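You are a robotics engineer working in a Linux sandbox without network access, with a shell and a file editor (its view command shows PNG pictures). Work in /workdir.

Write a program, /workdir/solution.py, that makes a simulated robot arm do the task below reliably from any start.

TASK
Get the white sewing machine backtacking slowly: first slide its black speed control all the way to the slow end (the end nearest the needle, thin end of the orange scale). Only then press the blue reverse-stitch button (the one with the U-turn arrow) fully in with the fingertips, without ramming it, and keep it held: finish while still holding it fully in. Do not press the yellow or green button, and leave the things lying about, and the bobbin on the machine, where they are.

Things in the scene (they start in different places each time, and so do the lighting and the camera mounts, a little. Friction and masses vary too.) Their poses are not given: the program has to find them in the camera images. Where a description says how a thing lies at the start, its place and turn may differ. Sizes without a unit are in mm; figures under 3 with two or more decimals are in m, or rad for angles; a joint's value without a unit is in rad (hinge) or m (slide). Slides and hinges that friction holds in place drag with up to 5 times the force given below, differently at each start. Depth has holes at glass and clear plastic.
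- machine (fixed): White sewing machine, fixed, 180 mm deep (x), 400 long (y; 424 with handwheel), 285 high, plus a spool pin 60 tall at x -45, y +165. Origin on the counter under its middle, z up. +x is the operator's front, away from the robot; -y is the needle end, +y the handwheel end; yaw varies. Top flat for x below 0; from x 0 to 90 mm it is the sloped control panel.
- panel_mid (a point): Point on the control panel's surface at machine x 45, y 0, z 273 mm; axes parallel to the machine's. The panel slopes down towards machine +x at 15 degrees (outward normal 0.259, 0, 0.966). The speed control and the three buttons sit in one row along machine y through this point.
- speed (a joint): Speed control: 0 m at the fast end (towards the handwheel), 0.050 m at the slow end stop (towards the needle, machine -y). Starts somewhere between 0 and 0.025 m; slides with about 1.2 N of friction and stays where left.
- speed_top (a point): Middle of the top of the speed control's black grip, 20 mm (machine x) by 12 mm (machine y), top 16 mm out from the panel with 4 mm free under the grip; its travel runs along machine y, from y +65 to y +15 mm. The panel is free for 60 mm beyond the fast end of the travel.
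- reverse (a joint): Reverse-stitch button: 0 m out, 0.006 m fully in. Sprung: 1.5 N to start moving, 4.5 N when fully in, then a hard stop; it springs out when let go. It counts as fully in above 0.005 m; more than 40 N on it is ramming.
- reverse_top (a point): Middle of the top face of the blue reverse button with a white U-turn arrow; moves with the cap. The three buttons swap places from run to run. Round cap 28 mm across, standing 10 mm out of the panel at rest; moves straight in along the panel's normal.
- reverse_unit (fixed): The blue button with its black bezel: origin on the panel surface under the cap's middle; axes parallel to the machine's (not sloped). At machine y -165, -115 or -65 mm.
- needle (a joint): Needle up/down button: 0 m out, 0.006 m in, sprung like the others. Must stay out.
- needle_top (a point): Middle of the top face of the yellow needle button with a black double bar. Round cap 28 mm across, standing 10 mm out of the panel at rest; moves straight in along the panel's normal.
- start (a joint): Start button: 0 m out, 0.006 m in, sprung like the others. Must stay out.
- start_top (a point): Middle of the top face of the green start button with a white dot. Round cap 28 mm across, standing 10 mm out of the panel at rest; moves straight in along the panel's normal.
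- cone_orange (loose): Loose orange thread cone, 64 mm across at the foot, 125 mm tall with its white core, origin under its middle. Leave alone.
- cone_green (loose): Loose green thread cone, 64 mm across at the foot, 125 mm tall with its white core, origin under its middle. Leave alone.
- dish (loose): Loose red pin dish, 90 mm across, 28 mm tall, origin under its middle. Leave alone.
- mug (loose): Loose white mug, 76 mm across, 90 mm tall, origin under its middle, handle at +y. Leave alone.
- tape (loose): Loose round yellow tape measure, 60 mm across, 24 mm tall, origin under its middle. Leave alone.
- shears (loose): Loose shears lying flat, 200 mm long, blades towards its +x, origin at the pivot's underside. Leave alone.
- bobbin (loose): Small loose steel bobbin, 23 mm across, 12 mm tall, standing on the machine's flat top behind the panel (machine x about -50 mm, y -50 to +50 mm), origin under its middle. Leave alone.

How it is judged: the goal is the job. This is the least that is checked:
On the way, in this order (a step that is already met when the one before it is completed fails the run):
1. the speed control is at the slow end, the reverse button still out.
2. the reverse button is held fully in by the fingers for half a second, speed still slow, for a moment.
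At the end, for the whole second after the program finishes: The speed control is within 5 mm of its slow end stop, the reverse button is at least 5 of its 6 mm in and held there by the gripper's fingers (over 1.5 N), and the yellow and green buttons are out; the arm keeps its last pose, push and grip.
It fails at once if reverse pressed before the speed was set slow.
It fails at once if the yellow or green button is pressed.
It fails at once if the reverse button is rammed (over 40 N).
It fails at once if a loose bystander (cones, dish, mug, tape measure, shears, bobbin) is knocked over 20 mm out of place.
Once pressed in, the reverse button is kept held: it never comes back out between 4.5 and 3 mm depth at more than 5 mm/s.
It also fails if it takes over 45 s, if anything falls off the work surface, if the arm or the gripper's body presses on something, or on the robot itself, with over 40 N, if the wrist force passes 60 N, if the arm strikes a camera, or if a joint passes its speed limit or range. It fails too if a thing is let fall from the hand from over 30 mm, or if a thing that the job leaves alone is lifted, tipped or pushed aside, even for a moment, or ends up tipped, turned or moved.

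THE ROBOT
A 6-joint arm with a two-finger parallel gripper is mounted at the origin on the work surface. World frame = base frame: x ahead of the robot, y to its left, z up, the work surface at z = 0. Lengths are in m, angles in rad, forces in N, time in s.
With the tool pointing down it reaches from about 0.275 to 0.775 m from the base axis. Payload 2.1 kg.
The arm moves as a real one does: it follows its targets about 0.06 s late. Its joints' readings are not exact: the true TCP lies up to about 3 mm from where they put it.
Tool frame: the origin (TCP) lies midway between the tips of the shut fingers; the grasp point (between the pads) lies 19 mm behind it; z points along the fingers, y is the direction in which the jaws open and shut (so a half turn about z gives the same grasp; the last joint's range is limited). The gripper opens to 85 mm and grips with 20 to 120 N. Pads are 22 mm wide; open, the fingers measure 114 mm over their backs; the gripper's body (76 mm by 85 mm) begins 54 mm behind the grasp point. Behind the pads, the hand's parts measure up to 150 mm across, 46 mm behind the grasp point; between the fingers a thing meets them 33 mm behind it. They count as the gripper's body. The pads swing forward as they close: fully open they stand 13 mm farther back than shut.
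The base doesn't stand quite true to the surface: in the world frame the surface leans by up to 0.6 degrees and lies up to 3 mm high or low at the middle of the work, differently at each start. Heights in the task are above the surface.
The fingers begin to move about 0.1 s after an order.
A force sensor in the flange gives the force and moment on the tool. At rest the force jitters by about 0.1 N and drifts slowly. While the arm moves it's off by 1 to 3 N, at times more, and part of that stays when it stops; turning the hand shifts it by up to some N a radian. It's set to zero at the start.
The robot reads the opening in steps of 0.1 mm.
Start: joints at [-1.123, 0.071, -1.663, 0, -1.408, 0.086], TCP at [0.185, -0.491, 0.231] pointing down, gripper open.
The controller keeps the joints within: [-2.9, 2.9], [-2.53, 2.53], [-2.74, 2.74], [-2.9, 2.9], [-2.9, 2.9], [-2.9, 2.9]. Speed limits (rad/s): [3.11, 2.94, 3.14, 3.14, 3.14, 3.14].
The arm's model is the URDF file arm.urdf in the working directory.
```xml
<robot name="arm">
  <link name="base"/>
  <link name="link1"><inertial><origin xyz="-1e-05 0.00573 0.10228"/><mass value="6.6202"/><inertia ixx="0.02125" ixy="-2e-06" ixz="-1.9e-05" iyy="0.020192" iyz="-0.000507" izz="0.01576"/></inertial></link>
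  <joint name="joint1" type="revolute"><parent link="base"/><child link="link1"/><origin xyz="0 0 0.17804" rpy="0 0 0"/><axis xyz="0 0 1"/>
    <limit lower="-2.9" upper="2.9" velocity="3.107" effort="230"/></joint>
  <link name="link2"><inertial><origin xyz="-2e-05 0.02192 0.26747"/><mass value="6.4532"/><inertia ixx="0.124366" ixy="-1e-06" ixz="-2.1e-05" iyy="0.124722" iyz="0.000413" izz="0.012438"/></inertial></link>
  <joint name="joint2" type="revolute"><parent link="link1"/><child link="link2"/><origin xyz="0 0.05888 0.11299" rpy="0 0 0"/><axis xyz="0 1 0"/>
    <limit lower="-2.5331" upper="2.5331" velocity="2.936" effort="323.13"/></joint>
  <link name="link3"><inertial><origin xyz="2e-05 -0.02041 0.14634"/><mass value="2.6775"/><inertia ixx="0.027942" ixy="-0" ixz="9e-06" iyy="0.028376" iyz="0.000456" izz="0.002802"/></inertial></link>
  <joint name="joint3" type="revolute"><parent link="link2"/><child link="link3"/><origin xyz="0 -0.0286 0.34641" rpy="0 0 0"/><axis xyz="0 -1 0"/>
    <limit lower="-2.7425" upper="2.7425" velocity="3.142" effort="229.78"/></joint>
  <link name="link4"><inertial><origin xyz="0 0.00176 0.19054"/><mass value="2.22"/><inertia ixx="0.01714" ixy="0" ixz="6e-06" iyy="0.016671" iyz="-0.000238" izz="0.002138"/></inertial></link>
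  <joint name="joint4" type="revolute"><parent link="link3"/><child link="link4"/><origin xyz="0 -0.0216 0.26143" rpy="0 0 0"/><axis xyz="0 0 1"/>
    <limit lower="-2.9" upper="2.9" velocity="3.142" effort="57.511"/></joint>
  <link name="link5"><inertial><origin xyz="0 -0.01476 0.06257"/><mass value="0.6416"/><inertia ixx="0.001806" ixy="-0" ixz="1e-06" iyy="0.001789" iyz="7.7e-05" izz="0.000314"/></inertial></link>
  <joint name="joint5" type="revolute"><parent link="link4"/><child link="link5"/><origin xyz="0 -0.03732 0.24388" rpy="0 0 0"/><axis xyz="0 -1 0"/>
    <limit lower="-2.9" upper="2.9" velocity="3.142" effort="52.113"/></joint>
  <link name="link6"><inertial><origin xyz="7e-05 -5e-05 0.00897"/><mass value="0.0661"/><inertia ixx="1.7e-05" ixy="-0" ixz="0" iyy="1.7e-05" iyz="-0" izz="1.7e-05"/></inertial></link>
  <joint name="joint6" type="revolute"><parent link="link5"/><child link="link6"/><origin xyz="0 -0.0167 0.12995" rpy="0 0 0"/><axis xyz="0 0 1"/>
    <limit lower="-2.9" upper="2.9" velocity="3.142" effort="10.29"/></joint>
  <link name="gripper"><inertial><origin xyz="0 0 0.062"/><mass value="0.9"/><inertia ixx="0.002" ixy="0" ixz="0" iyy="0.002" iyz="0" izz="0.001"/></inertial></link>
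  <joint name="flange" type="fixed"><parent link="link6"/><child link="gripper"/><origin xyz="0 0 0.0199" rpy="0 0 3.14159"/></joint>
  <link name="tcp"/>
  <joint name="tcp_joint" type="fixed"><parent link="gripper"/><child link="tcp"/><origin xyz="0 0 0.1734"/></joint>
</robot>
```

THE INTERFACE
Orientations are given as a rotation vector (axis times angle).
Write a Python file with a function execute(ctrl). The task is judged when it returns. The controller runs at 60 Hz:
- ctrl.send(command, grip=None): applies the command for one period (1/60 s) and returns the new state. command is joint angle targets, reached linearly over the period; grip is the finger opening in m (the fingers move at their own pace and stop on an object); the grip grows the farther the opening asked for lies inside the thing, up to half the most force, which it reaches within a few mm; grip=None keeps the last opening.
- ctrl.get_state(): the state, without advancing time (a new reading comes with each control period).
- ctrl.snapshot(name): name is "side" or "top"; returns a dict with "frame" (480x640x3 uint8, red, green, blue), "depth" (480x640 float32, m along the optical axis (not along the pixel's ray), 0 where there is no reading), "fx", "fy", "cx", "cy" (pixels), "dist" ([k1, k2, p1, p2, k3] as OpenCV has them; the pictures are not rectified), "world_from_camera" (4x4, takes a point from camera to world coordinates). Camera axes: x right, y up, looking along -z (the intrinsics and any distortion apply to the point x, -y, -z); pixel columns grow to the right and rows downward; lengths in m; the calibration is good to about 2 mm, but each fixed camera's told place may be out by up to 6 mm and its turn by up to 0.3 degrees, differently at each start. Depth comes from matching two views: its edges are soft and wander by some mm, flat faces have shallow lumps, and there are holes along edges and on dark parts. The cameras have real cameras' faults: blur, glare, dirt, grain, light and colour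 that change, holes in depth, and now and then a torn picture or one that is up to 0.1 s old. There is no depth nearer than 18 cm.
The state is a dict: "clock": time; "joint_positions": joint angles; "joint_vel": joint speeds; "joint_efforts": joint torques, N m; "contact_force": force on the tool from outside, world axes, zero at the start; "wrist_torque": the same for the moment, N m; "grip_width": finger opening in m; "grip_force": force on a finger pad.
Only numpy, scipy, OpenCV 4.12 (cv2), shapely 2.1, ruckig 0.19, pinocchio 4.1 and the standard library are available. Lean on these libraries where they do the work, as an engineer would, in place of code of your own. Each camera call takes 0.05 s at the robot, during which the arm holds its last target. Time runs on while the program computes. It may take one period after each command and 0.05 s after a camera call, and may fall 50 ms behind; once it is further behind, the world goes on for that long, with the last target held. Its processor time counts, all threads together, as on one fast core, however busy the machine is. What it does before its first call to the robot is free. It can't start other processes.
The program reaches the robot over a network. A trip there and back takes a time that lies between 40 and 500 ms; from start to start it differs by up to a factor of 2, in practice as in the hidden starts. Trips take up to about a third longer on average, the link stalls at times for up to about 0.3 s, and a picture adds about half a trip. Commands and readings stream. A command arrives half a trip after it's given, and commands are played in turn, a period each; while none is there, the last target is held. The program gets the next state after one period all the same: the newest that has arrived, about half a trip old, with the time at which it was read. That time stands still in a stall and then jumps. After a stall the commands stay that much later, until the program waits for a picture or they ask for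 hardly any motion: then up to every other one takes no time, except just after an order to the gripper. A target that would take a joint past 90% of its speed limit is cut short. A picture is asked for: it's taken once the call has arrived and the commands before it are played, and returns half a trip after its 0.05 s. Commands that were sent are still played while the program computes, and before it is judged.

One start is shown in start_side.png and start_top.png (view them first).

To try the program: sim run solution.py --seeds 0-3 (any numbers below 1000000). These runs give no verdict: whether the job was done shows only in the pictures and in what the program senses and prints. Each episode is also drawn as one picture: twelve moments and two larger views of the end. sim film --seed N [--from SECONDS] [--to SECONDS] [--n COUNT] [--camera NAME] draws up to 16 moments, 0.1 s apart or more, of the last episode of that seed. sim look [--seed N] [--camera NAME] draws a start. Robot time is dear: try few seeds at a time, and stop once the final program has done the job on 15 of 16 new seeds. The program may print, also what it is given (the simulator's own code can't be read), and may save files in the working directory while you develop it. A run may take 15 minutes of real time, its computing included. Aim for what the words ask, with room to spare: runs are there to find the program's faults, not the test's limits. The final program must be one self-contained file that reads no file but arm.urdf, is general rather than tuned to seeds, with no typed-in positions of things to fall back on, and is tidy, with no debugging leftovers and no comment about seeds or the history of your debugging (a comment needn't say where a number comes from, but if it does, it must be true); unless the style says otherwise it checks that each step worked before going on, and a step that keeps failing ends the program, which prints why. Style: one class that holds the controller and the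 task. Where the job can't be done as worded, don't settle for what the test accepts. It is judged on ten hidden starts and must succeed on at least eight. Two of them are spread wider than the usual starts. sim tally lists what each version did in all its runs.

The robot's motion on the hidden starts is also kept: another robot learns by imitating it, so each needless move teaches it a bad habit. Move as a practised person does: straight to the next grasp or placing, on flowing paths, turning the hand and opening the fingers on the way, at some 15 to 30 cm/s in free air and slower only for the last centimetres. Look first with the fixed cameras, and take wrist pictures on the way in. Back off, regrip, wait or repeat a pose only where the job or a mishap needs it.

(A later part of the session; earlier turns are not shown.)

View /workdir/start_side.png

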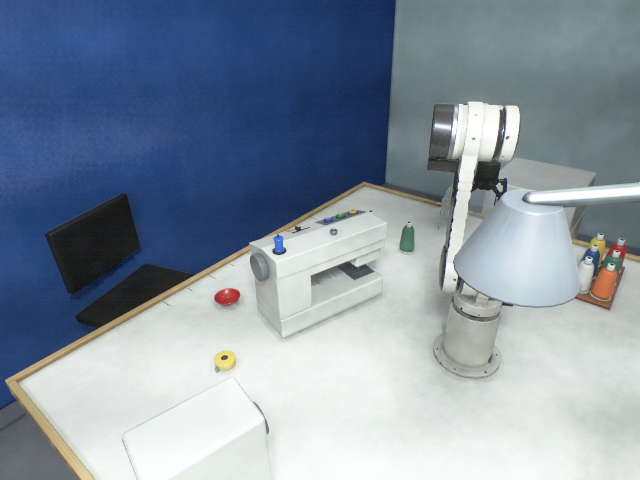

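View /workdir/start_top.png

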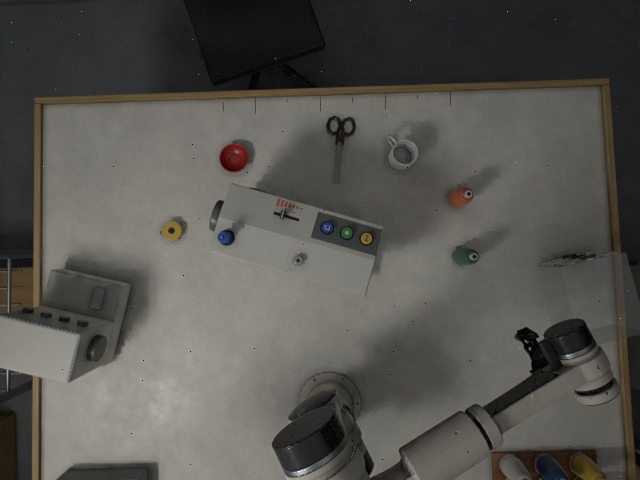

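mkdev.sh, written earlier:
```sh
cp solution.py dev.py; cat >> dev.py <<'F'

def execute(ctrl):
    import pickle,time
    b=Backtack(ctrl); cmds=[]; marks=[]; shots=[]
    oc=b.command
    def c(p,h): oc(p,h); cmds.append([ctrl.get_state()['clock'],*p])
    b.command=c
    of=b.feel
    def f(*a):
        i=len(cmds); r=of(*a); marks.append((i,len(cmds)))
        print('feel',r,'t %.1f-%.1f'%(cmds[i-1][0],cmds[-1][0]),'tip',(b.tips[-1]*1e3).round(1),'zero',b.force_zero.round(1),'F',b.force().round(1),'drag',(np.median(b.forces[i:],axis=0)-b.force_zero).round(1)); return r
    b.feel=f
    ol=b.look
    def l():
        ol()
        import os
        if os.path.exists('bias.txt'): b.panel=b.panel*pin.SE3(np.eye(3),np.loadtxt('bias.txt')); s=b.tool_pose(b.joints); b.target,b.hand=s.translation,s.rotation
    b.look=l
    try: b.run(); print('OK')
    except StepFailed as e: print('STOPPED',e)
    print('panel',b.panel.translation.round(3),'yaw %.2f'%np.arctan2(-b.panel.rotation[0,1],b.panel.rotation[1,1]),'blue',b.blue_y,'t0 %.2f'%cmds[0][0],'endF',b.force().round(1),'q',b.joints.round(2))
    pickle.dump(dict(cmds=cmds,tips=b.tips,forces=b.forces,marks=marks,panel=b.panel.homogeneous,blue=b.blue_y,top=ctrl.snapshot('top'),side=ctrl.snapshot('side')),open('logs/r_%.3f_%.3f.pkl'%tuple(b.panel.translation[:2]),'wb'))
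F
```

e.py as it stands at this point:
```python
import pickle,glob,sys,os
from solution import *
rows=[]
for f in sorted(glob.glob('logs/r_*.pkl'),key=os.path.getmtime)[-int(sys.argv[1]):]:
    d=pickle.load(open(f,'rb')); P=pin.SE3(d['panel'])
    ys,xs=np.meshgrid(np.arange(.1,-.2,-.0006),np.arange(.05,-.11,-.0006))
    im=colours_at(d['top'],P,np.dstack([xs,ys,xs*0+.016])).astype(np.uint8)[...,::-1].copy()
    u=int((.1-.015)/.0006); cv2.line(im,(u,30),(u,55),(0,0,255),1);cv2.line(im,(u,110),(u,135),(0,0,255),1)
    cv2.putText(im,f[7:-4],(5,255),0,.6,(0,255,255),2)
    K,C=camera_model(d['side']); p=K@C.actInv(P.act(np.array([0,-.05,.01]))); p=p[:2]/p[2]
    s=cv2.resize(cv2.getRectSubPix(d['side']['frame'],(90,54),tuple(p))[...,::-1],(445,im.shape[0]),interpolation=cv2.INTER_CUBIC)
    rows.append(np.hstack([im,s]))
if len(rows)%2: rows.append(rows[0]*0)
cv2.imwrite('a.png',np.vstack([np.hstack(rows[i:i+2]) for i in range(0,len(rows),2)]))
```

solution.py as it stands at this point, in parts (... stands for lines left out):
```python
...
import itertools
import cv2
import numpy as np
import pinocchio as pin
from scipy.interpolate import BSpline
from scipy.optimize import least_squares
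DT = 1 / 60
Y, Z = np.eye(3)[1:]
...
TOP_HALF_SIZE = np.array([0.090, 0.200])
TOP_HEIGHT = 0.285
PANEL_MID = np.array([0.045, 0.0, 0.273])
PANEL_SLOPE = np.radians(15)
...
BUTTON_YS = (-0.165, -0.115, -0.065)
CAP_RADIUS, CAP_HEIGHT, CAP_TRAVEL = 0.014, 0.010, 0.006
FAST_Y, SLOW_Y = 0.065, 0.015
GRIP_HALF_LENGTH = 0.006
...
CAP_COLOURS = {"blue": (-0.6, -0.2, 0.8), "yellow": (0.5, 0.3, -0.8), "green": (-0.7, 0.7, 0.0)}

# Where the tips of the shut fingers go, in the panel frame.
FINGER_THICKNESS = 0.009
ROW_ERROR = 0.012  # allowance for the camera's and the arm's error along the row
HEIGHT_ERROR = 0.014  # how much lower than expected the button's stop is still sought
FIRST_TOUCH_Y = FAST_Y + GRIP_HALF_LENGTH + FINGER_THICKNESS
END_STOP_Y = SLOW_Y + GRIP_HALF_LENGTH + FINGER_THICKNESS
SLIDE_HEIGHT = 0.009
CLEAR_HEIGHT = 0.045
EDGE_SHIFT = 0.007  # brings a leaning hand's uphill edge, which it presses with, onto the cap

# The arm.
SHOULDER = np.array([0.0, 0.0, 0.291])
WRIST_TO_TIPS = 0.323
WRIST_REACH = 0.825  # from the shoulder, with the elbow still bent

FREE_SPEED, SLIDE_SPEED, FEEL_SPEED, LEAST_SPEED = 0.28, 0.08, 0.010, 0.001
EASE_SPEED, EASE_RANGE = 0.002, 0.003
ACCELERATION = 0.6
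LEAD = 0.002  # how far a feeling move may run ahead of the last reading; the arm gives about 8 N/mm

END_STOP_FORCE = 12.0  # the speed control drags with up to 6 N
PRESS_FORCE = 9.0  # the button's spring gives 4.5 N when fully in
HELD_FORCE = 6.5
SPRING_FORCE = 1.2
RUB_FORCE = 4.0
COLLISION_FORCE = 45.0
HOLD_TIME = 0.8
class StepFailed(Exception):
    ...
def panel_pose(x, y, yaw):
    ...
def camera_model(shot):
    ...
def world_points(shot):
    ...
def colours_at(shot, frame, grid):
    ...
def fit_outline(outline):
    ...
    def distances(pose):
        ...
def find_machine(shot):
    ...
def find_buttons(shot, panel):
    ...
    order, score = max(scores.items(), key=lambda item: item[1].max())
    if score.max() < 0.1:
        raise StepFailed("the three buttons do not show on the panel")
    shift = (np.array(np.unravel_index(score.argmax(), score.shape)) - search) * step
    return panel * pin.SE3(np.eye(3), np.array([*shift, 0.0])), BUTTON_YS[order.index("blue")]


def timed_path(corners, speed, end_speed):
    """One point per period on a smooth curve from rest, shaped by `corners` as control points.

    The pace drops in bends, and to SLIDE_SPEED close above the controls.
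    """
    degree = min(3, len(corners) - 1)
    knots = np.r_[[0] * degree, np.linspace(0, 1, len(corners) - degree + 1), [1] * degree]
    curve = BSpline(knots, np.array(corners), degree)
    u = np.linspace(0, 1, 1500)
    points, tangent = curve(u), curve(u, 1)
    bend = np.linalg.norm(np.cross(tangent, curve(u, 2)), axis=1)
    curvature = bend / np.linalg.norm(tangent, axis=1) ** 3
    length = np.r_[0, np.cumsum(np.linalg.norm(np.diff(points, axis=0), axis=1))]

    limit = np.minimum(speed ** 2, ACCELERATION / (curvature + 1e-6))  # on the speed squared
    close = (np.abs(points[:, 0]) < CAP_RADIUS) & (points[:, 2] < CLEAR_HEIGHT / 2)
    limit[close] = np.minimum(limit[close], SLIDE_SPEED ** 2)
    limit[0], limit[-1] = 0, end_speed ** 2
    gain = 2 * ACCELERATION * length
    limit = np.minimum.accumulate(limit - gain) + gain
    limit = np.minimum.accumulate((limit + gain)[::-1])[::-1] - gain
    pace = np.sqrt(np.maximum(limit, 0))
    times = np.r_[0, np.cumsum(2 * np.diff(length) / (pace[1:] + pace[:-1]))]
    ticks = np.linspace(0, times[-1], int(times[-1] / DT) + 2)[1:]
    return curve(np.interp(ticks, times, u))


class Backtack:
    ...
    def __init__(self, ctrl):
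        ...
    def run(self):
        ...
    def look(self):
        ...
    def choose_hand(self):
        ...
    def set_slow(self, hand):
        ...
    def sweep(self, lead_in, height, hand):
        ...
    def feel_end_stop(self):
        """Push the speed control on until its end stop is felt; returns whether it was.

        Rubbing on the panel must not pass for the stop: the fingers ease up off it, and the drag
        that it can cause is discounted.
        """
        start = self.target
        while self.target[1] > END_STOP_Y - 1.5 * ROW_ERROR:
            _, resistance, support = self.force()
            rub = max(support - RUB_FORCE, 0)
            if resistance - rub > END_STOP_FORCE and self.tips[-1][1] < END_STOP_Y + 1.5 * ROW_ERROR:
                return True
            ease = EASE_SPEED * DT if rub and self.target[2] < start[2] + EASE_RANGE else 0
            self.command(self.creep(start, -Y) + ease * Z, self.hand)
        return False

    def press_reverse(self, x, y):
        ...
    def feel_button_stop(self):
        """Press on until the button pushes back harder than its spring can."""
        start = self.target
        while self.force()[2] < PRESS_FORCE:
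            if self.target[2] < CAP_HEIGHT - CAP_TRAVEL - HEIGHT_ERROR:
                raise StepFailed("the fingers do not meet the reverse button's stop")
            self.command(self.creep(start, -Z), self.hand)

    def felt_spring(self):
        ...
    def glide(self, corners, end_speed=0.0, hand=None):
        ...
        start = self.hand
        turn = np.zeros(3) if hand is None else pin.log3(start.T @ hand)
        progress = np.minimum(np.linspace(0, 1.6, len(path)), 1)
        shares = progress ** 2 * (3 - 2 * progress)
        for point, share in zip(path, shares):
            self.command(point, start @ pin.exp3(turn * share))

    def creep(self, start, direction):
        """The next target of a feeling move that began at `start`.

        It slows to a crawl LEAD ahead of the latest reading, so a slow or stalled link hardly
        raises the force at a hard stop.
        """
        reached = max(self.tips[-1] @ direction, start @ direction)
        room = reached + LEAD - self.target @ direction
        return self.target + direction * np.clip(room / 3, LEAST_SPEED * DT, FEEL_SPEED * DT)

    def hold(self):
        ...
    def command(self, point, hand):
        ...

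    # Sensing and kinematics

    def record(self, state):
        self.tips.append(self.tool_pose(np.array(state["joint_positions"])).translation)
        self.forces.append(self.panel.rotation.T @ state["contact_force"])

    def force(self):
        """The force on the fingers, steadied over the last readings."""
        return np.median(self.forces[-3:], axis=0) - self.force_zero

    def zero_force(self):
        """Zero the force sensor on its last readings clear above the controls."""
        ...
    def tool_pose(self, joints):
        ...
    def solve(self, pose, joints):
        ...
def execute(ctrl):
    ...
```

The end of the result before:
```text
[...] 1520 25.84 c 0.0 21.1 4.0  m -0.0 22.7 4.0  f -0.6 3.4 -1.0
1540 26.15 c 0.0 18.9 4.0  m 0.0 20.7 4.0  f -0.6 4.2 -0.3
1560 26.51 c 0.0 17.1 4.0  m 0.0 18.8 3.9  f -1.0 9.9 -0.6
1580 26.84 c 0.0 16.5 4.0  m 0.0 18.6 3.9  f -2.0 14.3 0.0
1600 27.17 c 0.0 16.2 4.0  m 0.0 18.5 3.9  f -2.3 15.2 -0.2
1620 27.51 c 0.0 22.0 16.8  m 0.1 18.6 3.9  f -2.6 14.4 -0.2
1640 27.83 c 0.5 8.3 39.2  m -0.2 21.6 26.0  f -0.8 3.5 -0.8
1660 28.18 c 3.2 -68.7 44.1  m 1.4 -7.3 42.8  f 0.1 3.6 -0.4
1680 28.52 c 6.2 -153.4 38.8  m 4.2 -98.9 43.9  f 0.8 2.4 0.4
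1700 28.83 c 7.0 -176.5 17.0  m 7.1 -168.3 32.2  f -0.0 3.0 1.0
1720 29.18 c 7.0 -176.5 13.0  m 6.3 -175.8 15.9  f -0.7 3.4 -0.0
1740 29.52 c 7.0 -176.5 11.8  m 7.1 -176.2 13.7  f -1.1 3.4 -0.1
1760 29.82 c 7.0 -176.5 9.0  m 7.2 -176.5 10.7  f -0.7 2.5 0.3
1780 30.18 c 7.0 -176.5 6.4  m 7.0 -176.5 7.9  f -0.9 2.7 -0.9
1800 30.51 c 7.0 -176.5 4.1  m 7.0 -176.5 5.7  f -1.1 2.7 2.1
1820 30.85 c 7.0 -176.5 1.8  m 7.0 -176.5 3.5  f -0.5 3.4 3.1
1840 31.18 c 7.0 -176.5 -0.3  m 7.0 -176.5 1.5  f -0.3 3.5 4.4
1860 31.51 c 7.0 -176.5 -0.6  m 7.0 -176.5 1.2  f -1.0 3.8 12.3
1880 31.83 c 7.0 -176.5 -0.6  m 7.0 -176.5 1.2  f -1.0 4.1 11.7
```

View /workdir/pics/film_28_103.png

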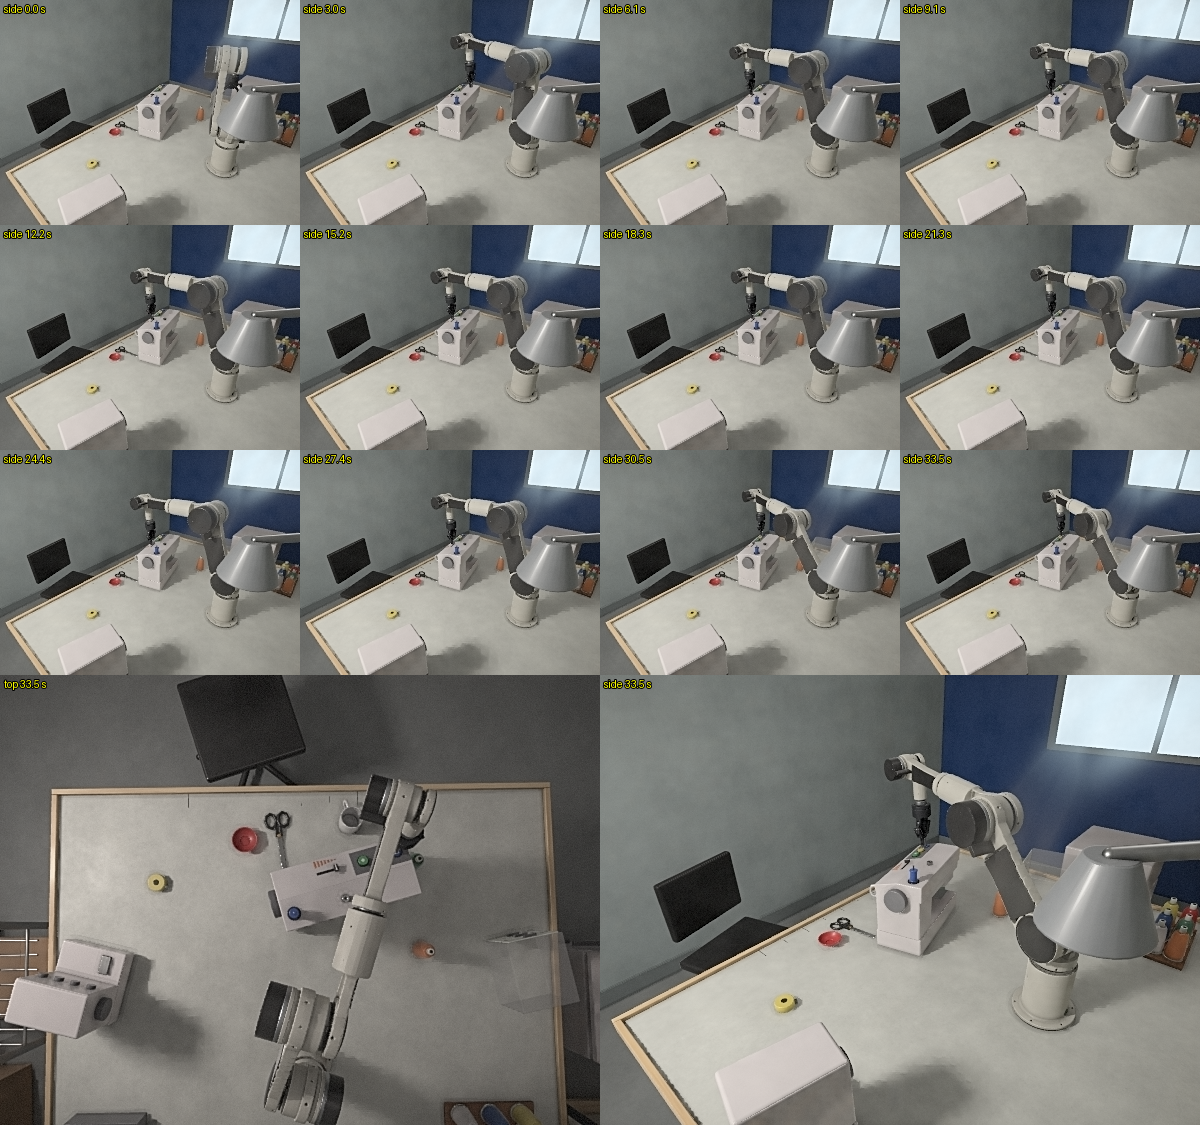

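```bash
cd /workdir; python - <<'E'
s=open('solution.py').read()
def r(a,b):
    global s
    assert s.count(a)==1,a
    s=s.replace(a,b)
r("SLIDE_HEIGHT = 0.009","SLIDE_HEIGHT = 0.0075")
r("self.target[1] > END_STOP_Y - 1.5 * ROW_ERROR","self.target[1] > END_STOP_Y - 2.5 * ROW_ERROR")
r('''            self.command(self.creep(start, -Y) + ease * Z, self.hand)
''','''            drag = np.clip(self.force(40)[1], 0, MOST_DRAG)
            self.command(self.creep(start, -Y, LEAD + drag * GIVE) + ease * Z, self.hand)
''')
r("self.creep(start, -Z)","self.creep(start, -Z, LEAD)")
r("def creep(self, start, direction)","def creep(self, start, direction, lead)")
r("It slows to a crawl LEAD ahead","It slows to a crawl `lead` ahead")
r("reached + LEAD -","reached + lead -")
r('''def force(self):''','''def force(self, readings=3):''')
r("self.forces[-3:]","self.forces[-readings:]")
r("LEAD = 0.002  # how far a feeling move may run ahead of the last reading; the arm gives about 8 N/mm\n","LEAD = 0.002  # how far a feeling move may run ahead of the last reading\nGIVE = 0.00025  # further lead per newton of steady drag, as the arm yields under it\n")
r("END_STOP_FORCE = 12.0  # the speed control drags with up to 6 N","MOST_DRAG = 6.0  # of the speed control\nEND_STOP_FORCE = 2 * MOST_DRAG")
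r("0.010, 0.001\n","0.010, 0.0015\n")
open('solution.py','w').write(s)
E
sh mkdev.sh; sim run dev.py --seeds 102-105; python e.py 4
```

View /workdir/a.png

```text
seed 102: ran (13.74 s)
  peaks (forces smoothed over 0.04 s; joint_speed as a share of its limit): {'wrist_N': 19.21, 'joint_speed': 0.26}
  printed:
    feel True t 5.0-7.5 tip [-0.1 24.2  7.4] zero [ 0.5 -1.   1.4] F [-4.4 12.2 -0.1] drag [-3.3  4.1  0.3]
    Speed control at its slow stop, -6 mm from where it was seen.
    feel None t 8.9-11.1 tip [   0.  -120.8    0.5] zero [-0.2 -0.2  0.2] F [0.6 1.3 9.3] drag [0.5 0.  0.7]
    Reverse button held fully in with 15 N.
    OK
    panel [0.511 0.209 0.274] yaw 0.53 blue -0.115 t0 0.35 endF [ 0.1  2.3 15.3] q [ 0.29  0.46 -1.15 -0.06 -1.79 -0.24]
seed 103: ran (16.56 s)
  peaks (forces smoothed over 0.04 s; joint_speed as a share of its limit): {'wrist_N': 16.56, 'joint_speed': 0.28}
  printed:
    feel True t 4.5-9.7 tip [-0.2 12.7  7.4] zero [-0.4  2.8  0.2] F [-3.2 12.4  0.3] drag [-1.6  5.8 -0. ]
    Speed control at its slow stop, -17 mm from where it was seen.
    feel None t 11.3-13.8 tip [   7.  -182.4    1.2] zero [-0.9  2.4 -0.1] F [-0.2  0.2  9.1] drag [0.4 0.3 0.3]
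    Reverse button held fully in with 12 N.
    OK
    panel [ 0.616 -0.098  0.274] yaw 0.27 blue -0.165 t0 0.51 endF [ 0.3  0.7 12.2] q [-0.3   0.78 -0.68 -0.05 -1.75 -0.58]
seed 104: ran (13.58 s)
  peaks (forces smoothed over 0.04 s; joint_speed as a share of its limit): {'wrist_N': 15.45, 'joint_speed': 0.29}
  printed:
    feel True t 5.9-7.7 tip [-0.1 30.9  7.9] zero [-1.   1.8 -0.2] F [ 0.5 12.  -1.1] drag [-0.4  2.1  1.1]
    Speed control at its slow stop, +1 mm from where it was seen.
    feel None t 9.2-10.8 tip [   7.  -114.     5.7] zero [-0.8  1.5  0.3] F [-1.4  4.1  9.3] drag [-0.1  1.2  1.5]
    Reverse button held fully in with 14 N.
    OK
    panel [0.593 0.201 0.273] yaw -0.09 blue -0.115 t0 1.01 endF [-1.8  3.5 13.7] q [ 0.19  0.43 -1.16  0.05 -1.72  0.29]
seed 105: ran (13.81 s)
  peaks (forces smoothed over 0.04 s; joint_speed as a share of its limit): {'wrist_N': 18.33, 'joint_speed': 0.3}
  printed:
    feel True t 5.3-7.7 tip [-0.1 22.8  7.6] zero [-2.3 -1.7  0.3] F [-3.6 12.   3.3] drag [-2.1  5.   2.5]
    Speed control at its slow stop, -7 mm from where it was seen.
    feel None t 9.0-11.0 tip [  7.1 -72.3   4.8] zero [-2.6 -1.5  0.3] F [0.5 0.9 9.6] drag [0.7 0.3 1.7]
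    Reverse button held fully in with 15 N.
    OK
    panel [0.622 0.15  0.274] yaw -0.11 blue -0.065 t0 0.51 endF [ 0.1  0.9 14.9] q [ 0.17  0.53 -1.03  0.05 -1.75  0.28]
seed 102 drawn, picture: /workdir/pics/film_33_102.png
seed 103 drawn, picture: /workdir/pics/film_33_103.png
seed 104 drawn, picture: /workdir/pics/film_33_104.png
seed 105 drawn, picture: /workdir/pics/film_33_105.png
4 run
```

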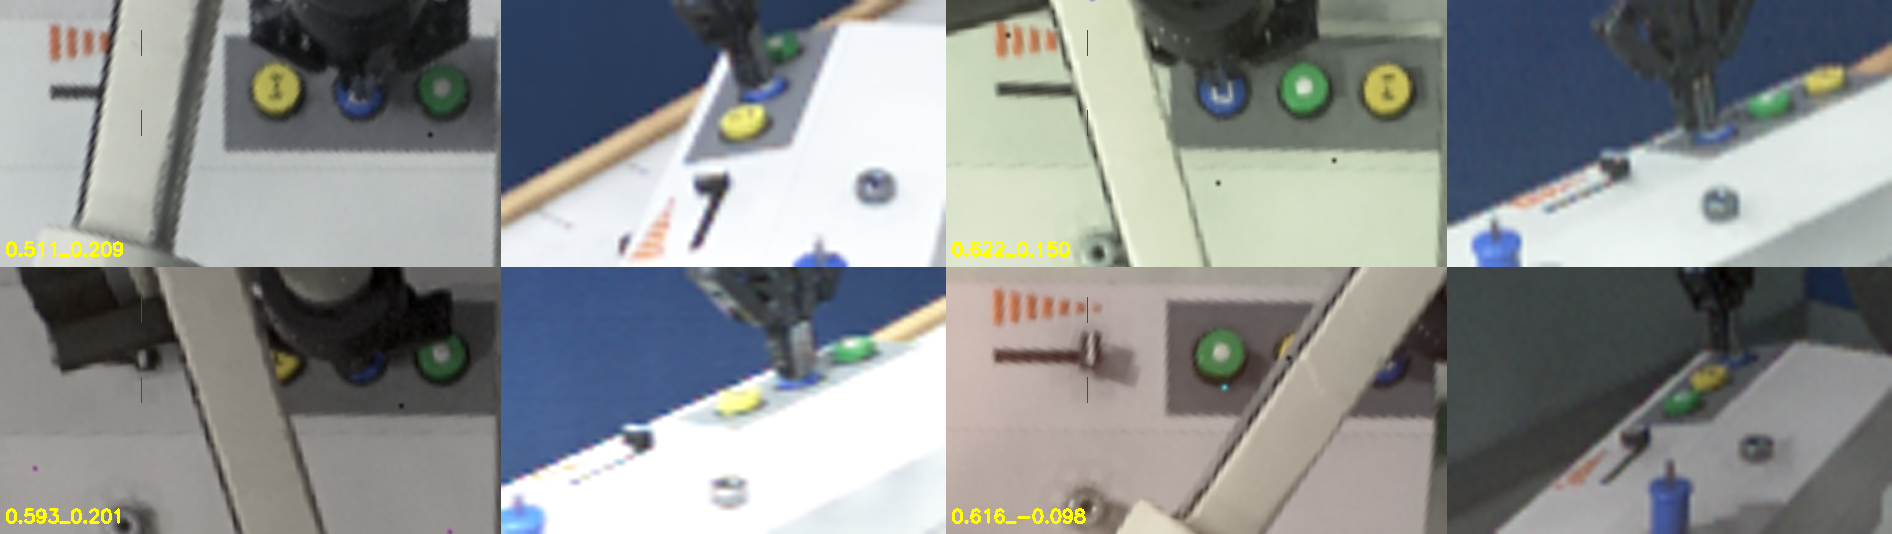

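```bash
cd /workdir; cat > b.py <<'E'
import pickle,glob
from solution import *
rows=[]
for f in sorted(glob.glob('data/*.pkl')):
    s=pickle.load(open(f,'rb'))['top'][0]
    ys,xs=np.meshgrid(np.arange(.14,-.14,-.0006),np.arange(.14,-.14,-.0006))
    g=np.dstack([xs,ys,xs*0+.01])
    im=colours_at(s,pin.SE3.Identity(),g).astype(np.uint8)[...,::-1].copy()
    s2=dict(s,frame=cv2.applyColorMap(np.clip((world_points(s)[...,2]+.02)/.25*255,0,255).astype(np.uint8),cv2.COLORMAP_TURBO))
    d=colours_at(s2,pin.SE3.Identity(),g).astype(np.uint8)
    cv2.drawMarker(im,(233,233),(0,0,255))
    rows.append(np.vstack([im,d]))
cv2.imwrite('a.png',np.hstack(rows))
E
python b.py
```

View /workdir/a.png

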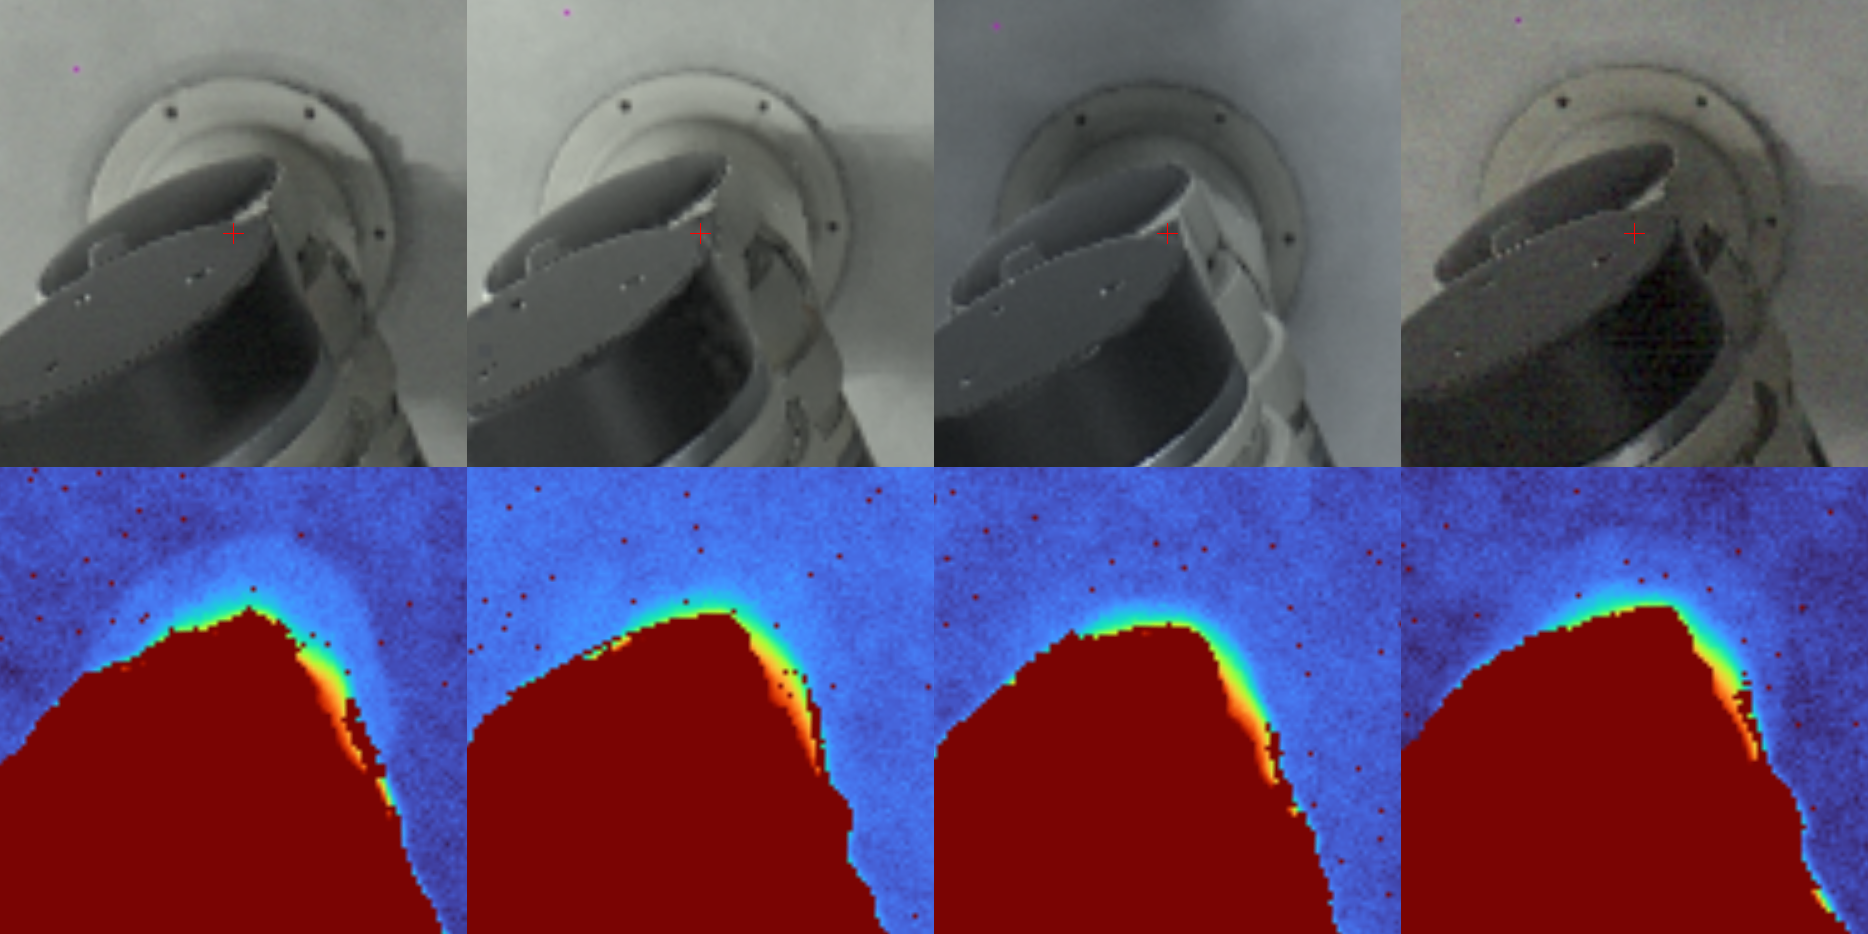

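```bash
cd /workdir; python - <<'E'
s=open('solution.py').read()
def r(a,b):
    global s
    assert s.count(a)==1,a
    s=s.replace(a,b)
r('''with the elbow still bent
''','''with the elbow still bent
BASE_BOLTS = [np.array([0.083 * np.cos(angle), 0.083 * np.sin(angle), 0.010])
              for angle in np.radians([30, -30, -90])]  # the flange's holes that the top view shows
BASE_ERROR_SHARE = 0.85  # of the camera's error at the base, what remains at the nearer panel
''')
r('''def timed_path(''','''def camera_error(shot):
    """How far the picture puts the robot's base from the origin; zero if its bolts do not show."""
    step, search, border = 0.001, 20, 12  # search range and border in steps
    half = search + border
    xs, ys = (np.indices((2 * half + 1,) * 2) - half) * step
    grid = np.dstack([xs, ys, np.zeros_like(xs)])
    spots = []
    for bolt in BASE_BOLTS:
        shade = np.log(colours_at(shot, pin.SE3.Identity(), grid + bolt).mean(axis=2) + 5)
        shade = cv2.GaussianBlur(shade, (0, 0), 1.0)
        darkness = cv2.morphologyEx(shade, cv2.MORPH_BLACKHAT, np.ones((11, 11), np.uint8))
        spots.append(darkness[border:-border, border:-border])
    score = np.sort(spots, axis=0)[:2].sum(axis=0)  # one dark speck alone scores nothing
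    if score.max() < 0.15:
        return np.zeros(3)
    peak = np.array(np.unravel_index(score.argmax(), score.shape))
    return np.array([*(peak - search) * step, 0.0])


def timed_path(''')
r('''                continue
''','''                continue
            panel.translation -= BASE_ERROR_SHARE * camera_error(shot)
''')
open('solution.py','w').write(s)
open('tmp.py','w').write(s.replace("    if score.max() < 0.15:","    pk=np.unravel_index(score.argmax(), score.shape); o=score.copy(); o[max(pk[0]-5,0):pk[0]+6,max(pk[1]-5,0):pk[1]+6]=0; print('%.2f next %.2f'%(score.max(),o.max()),np.array(spots)[:,pk[0],pk[1]].round(2),[np.array(np.unravel_index(q.argmax(),q.shape))-20 for q in spots],end=' ')\n    if score.max() < 0.15:"))
s=open('mkdev.sh').read()
r("    ol=b.look\n","""    ol=b.look
    osn=ctrl.snapshot
    class W:
        send=staticmethod(ctrl.send); get_state=staticmethod(ctrl.get_state)
        def snapshot(s,n): shots.append(osn(n)); return shots[-1]
    b.ctrl=W()
""")
r("dict(cmds","dict(shots=shots,cmds")
r("    print('panel'","    print('camerr',[camera_error(s)[:2]*1e3 for s in shots])\n    print('panel'")
open('mkdev.sh','w').write(s)
E
cat > c.py <<'E'
import pickle,glob
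from tmp import *
for f in sorted(glob.glob('data/*.pkl')):
    for s in pickle.load(open(f,'rb'))['top']: print(f,camera_error(s))
for f in sorted(glob.glob('logs/r_*.pkl')):
    for s in pickle.load(open(f,'rb')).get('shots',[]): print(f,camera_error(s))
P=panel_pose(0,0,0); P.translation-=np.ones(3); print(P.translation)
E
sh mkdev.sh; sim run dev.py --seeds 102-105; python c.py; python e.py 4
```

View /workdir/a.png

```text
seed 102: ran (12.76 s)
  peaks (forces smoothed over 0.04 s; joint_speed as a share of its limit): {'wrist_N': 17.57, 'joint_speed': 0.26}
  printed:
    feel True t 5.0-6.8 tip [-0.1 29.6  7.5] zero [ 0.6 -1.   1.3] F [-5.2 13.1  1.7] drag [-3.2  4.1  1.1]
    Speed control at its slow stop, -0 mm from where it was seen.
    feel None t 8.2-10.2 tip [   0.  -115.3    2.1] zero [ 0.6 -0.8 -0.5] F [-0.9  2.9  9.7] drag [-0.5  0.5  1.6]
    Reverse button held fully in with 15 N.
    OK
    camerr [array([6., 4.]), array([6., 4.])]
    panel [0.506 0.206 0.274] yaw 0.53 blue -0.115 t0 0.35 endF [-1.2  4.1 15. ] q [ 0.3   0.44 -1.18 -0.06 -1.78 -0.23]
seed 103: ran (15.0 s)
  peaks (forces smoothed over 0.04 s; joint_speed as a share of its limit): {'wrist_N': 19.86, 'joint_speed': 0.27}
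  printed:
    feel True t 4.5-8.0 tip [ 0.1 21.7  7.8] zero [-0.4  2.7  0.3] F [-3.9 13.7  5.6] drag [-2.   5.8 -0.3]
    Speed control at its slow stop, -8 mm from where it was seen.
    feel None t 9.6-12.3 tip [   7.  -173.3    2.5] zero [-0.8  2.6 -1.2] F [-1.3  0.8 10.6] drag [-0.2  0.2  1.3]
    Reverse button held fully in with 12 N.
    OK
    camerr [array([ 3., 12.]), array([ 3., 12.])]
    panel [ 0.614 -0.108  0.274] yaw 0.27 blue -0.165 t0 0.51 endF [-0.6  1.5 11.9] q [-0.3   0.76 -0.71 -0.05 -1.75 -0.58]
seed 104: ran (14.21 s, 0.06 s of it while the program computed)
  peaks (forces smoothed over 0.04 s; joint_speed as a share of its limit): {'wrist_N': 15.32, 'joint_speed': 0.3}
  printed:
    feel True t 6.5-8.2 tip [-0.1 31.8  7.9] zero [-0.5  1.6 -0.8] F [ 1.  12.5 -0.7] drag [-0.1  2.1  0.4]
    Speed control at its slow stop, +2 mm from where it was seen.
    feel None t 9.7-11.5 tip [   7.  -113.2    4.6] zero [-0.5  1.6  0.2] F [-2.3  2.9  9.1] drag [-0.6  0.4  1.6]
    Reverse button held fully in with 14 N.
    OK
    camerr [array([-5.,  2.]), array([-5.,  2.]), array([-5.,  2.]), array([-5.,  1.]), array([-5.,  2.]), array([-5.,  2.])]
    panel [0.598 0.199 0.273] yaw -0.09 blue -0.115 t0 1.61 endF [-2.6  3.1 14. ] q [ 0.19  0.44 -1.15  0.05 -1.72  0.29]
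seed 105: ran (12.17 s)
  peaks (forces smoothed over 0.04 s; joint_speed as a share of its limit): {'wrist_N': 18.8, 'joint_speed': 0.28}
  printed:
    feel True t 5.2-6.5 tip [-0.1 34.5  7.6] zero [-2.4 -1.7  0.4] F [-2.8 12.2  2.7] drag [-1.7  5.2  2. ]
    Speed control at its slow stop, +5 mm from where it was seen.
    feel None t 7.8-9.4 tip [  7.1 -60.4   6.8] zero [-2.  -1.3  0.1] F [1.1 1.5 9.2] drag [0.5 0.6 2.1]
    Reverse button held fully in with 14 N.
    OK
    camerr [array([10., 12.]), array([10., 12.])]
    panel [0.613 0.139 0.274] yaw -0.11 blue -0.065 t0 0.51 endF [ 0.6  2.1 14.1] q [ 0.17  0.51 -1.06  0.05 -1.75  0.28]
seed 102 drawn, picture: /workdir/pics/film_37_102.png
seed 103 drawn, picture: /workdir/pics/film_37_103.png
seed 104 drawn, picture: /workdir/pics/film_37_104.png
seed 105 drawn, picture: /workdir/pics/film_37_105.png
4 run
1.30 next 0.20 [0.69 0.71 0.62] [array([ 1, -4]), array([ 0, -4]), array([ 0, -4])] data/0_924.pkl [ 0.    -0.004  0.   ]
1.28 next 0.20 [0.69 0.68 0.6 ] [array([ 1, -4]), array([ 0, -4]), array([ 0, -4])] data/0_924.pkl [ 0.    -0.004  0.   ]
1.32 next 0.21 [0.7  0.72 0.62] [array([ 1, -4]), array([ 0, -5]), array([ 0, -4])] data/0_924.pkl [ 0.    -0.004  0.   ]
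1.06 next 0.13 [0.63 0.52 0.54] [array([5, 4]), array([4, 4]), array([4, 4])] data/1_919.pkl [0.004 0.004 0.   ]
1.07 next 0.13 [0.63 0.52 0.55] [array([5, 4]), array([4, 4]), array([4, 4])] data/1_919.pkl [0.004 0.004 0.   ]
1.08 next 0.13 [0.62 0.53 0.55] [array([5, 4]), array([4, 4]), array([4, 4])] data/1_919.pkl [0.004 0.004 0.   ]
0.85 next 0.10 [0.53 0.32 0.54] [array([-4, 10]), array([-3, 10]), array([-3, 11])] data/2_925.pkl [-0.003  0.01   0.   ]
0.86 next 0.09 [0.54 0.32 0.54] [array([-4, 10]), array([-3, 10]), array([-3, 11])] data/2_925.pkl [-0.003  0.01   0.   ]
0.83 next 0.10 [0.57 0.3  0.53] [array([-4, 10]), array([-3, 10]), array([-3, 11])] data/2_925.pkl [-0.003  0.01   0.   ]
1.20 next 0.19 [0.82 0.63 0.56] [array([7, 2]), array([7, 2]), array([8, 1])] data/3_923.pkl [0.007 0.001 0.   ]
1.14 next 0.16 [0.71 0.63 0.51] [array([7, 2]), array([7, 2]), array([8, 1])] data/3_923.pkl [0.007 0.001 0.   ]
1.21 next 0.21 [0.71 0.65 0.56] [array([7, 2]), array([7, 2]), array([8, 1])] data/3_923.pkl [0.007 0.001 0.   ]
1.00 next 0.16 [0.75 0.6  0.4 ] [array([5, 4]), array([6, 4]), array([6, 4])] logs/r_0.506_0.206.pkl [0.006 0.004 0.   ]
0.98 next 0.15 [0.77 0.59 0.39] [array([5, 4]), array([6, 4]), array([6, 4])] logs/r_0.506_0.206.pkl [0.006 0.004 0.   ]
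1.16 next 0.22 [0.62 0.62 0.54] [array([-5,  1]), array([-5,  2]), array([-5,  1])] logs/r_0.598_0.199.pkl [-0.005  0.002  0.   ]
1.13 next 0.23 [0.59 0.58 0.54] [array([-5,  2]), array([-5,  2]), array([-5,  1])] logs/r_0.598_0.199.pkl [-0.005  0.002  0.   ]
1.15 next 0.23 [0.6  0.6  0.55] [array([-5,  1]), array([-5,  2]), array([-5,  1])] logs/r_0.598_0.199.pkl [-0.005  0.002  0.   ]
1.15 next 0.24 [0.61 0.57 0.58] [array([-5,  2]), array([-5,  2]), array([-5,  1])] logs/r_0.598_0.199.pkl [-0.005  0.001  0.   ]
1.14 next 0.25 [0.62 0.59 0.55] [array([-5,  1]), array([-5,  2]), array([-5,  1])] logs/r_0.598_0.199.pkl [-0.005  0.002  0.   ]
1.15 next 0.24 [0.61 0.6  0.54] [array([-5,  1]), array([-5,  2]), array([-5,  1])] logs/r_0.598_0.199.pkl [-0.005  0.002  0.   ]
1.05 next 0.11 [0.6  0.53 0.51] [array([10, 12]), array([10, 12]), array([10, 12])] logs/r_0.613_0.139.pkl [0.01  0.012 0.   ]
1.04 next 0.11 [0.6  0.53 0.51] [array([10, 12]), array([10, 12]), array([10, 12])] logs/r_0.613_0.139.pkl [0.01  0.012 0.   ]
1.03 next 0.17 [0.43 0.6  0.61] [array([ 3, 12]), array([ -5, -17]), array([ 3, 12])] logs/r_0.614_-0.108.pkl [0.003 0.012 0.   ]
1.00 next 0.17 [0.44 0.59 0.57] [array([ 3, 13]), array([ -5, -17]), array([ 3, 12])] logs/r_0.614_-0.108.pkl [0.003 0.012 0.   ]
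[-0.955 -1.    -0.727]
```

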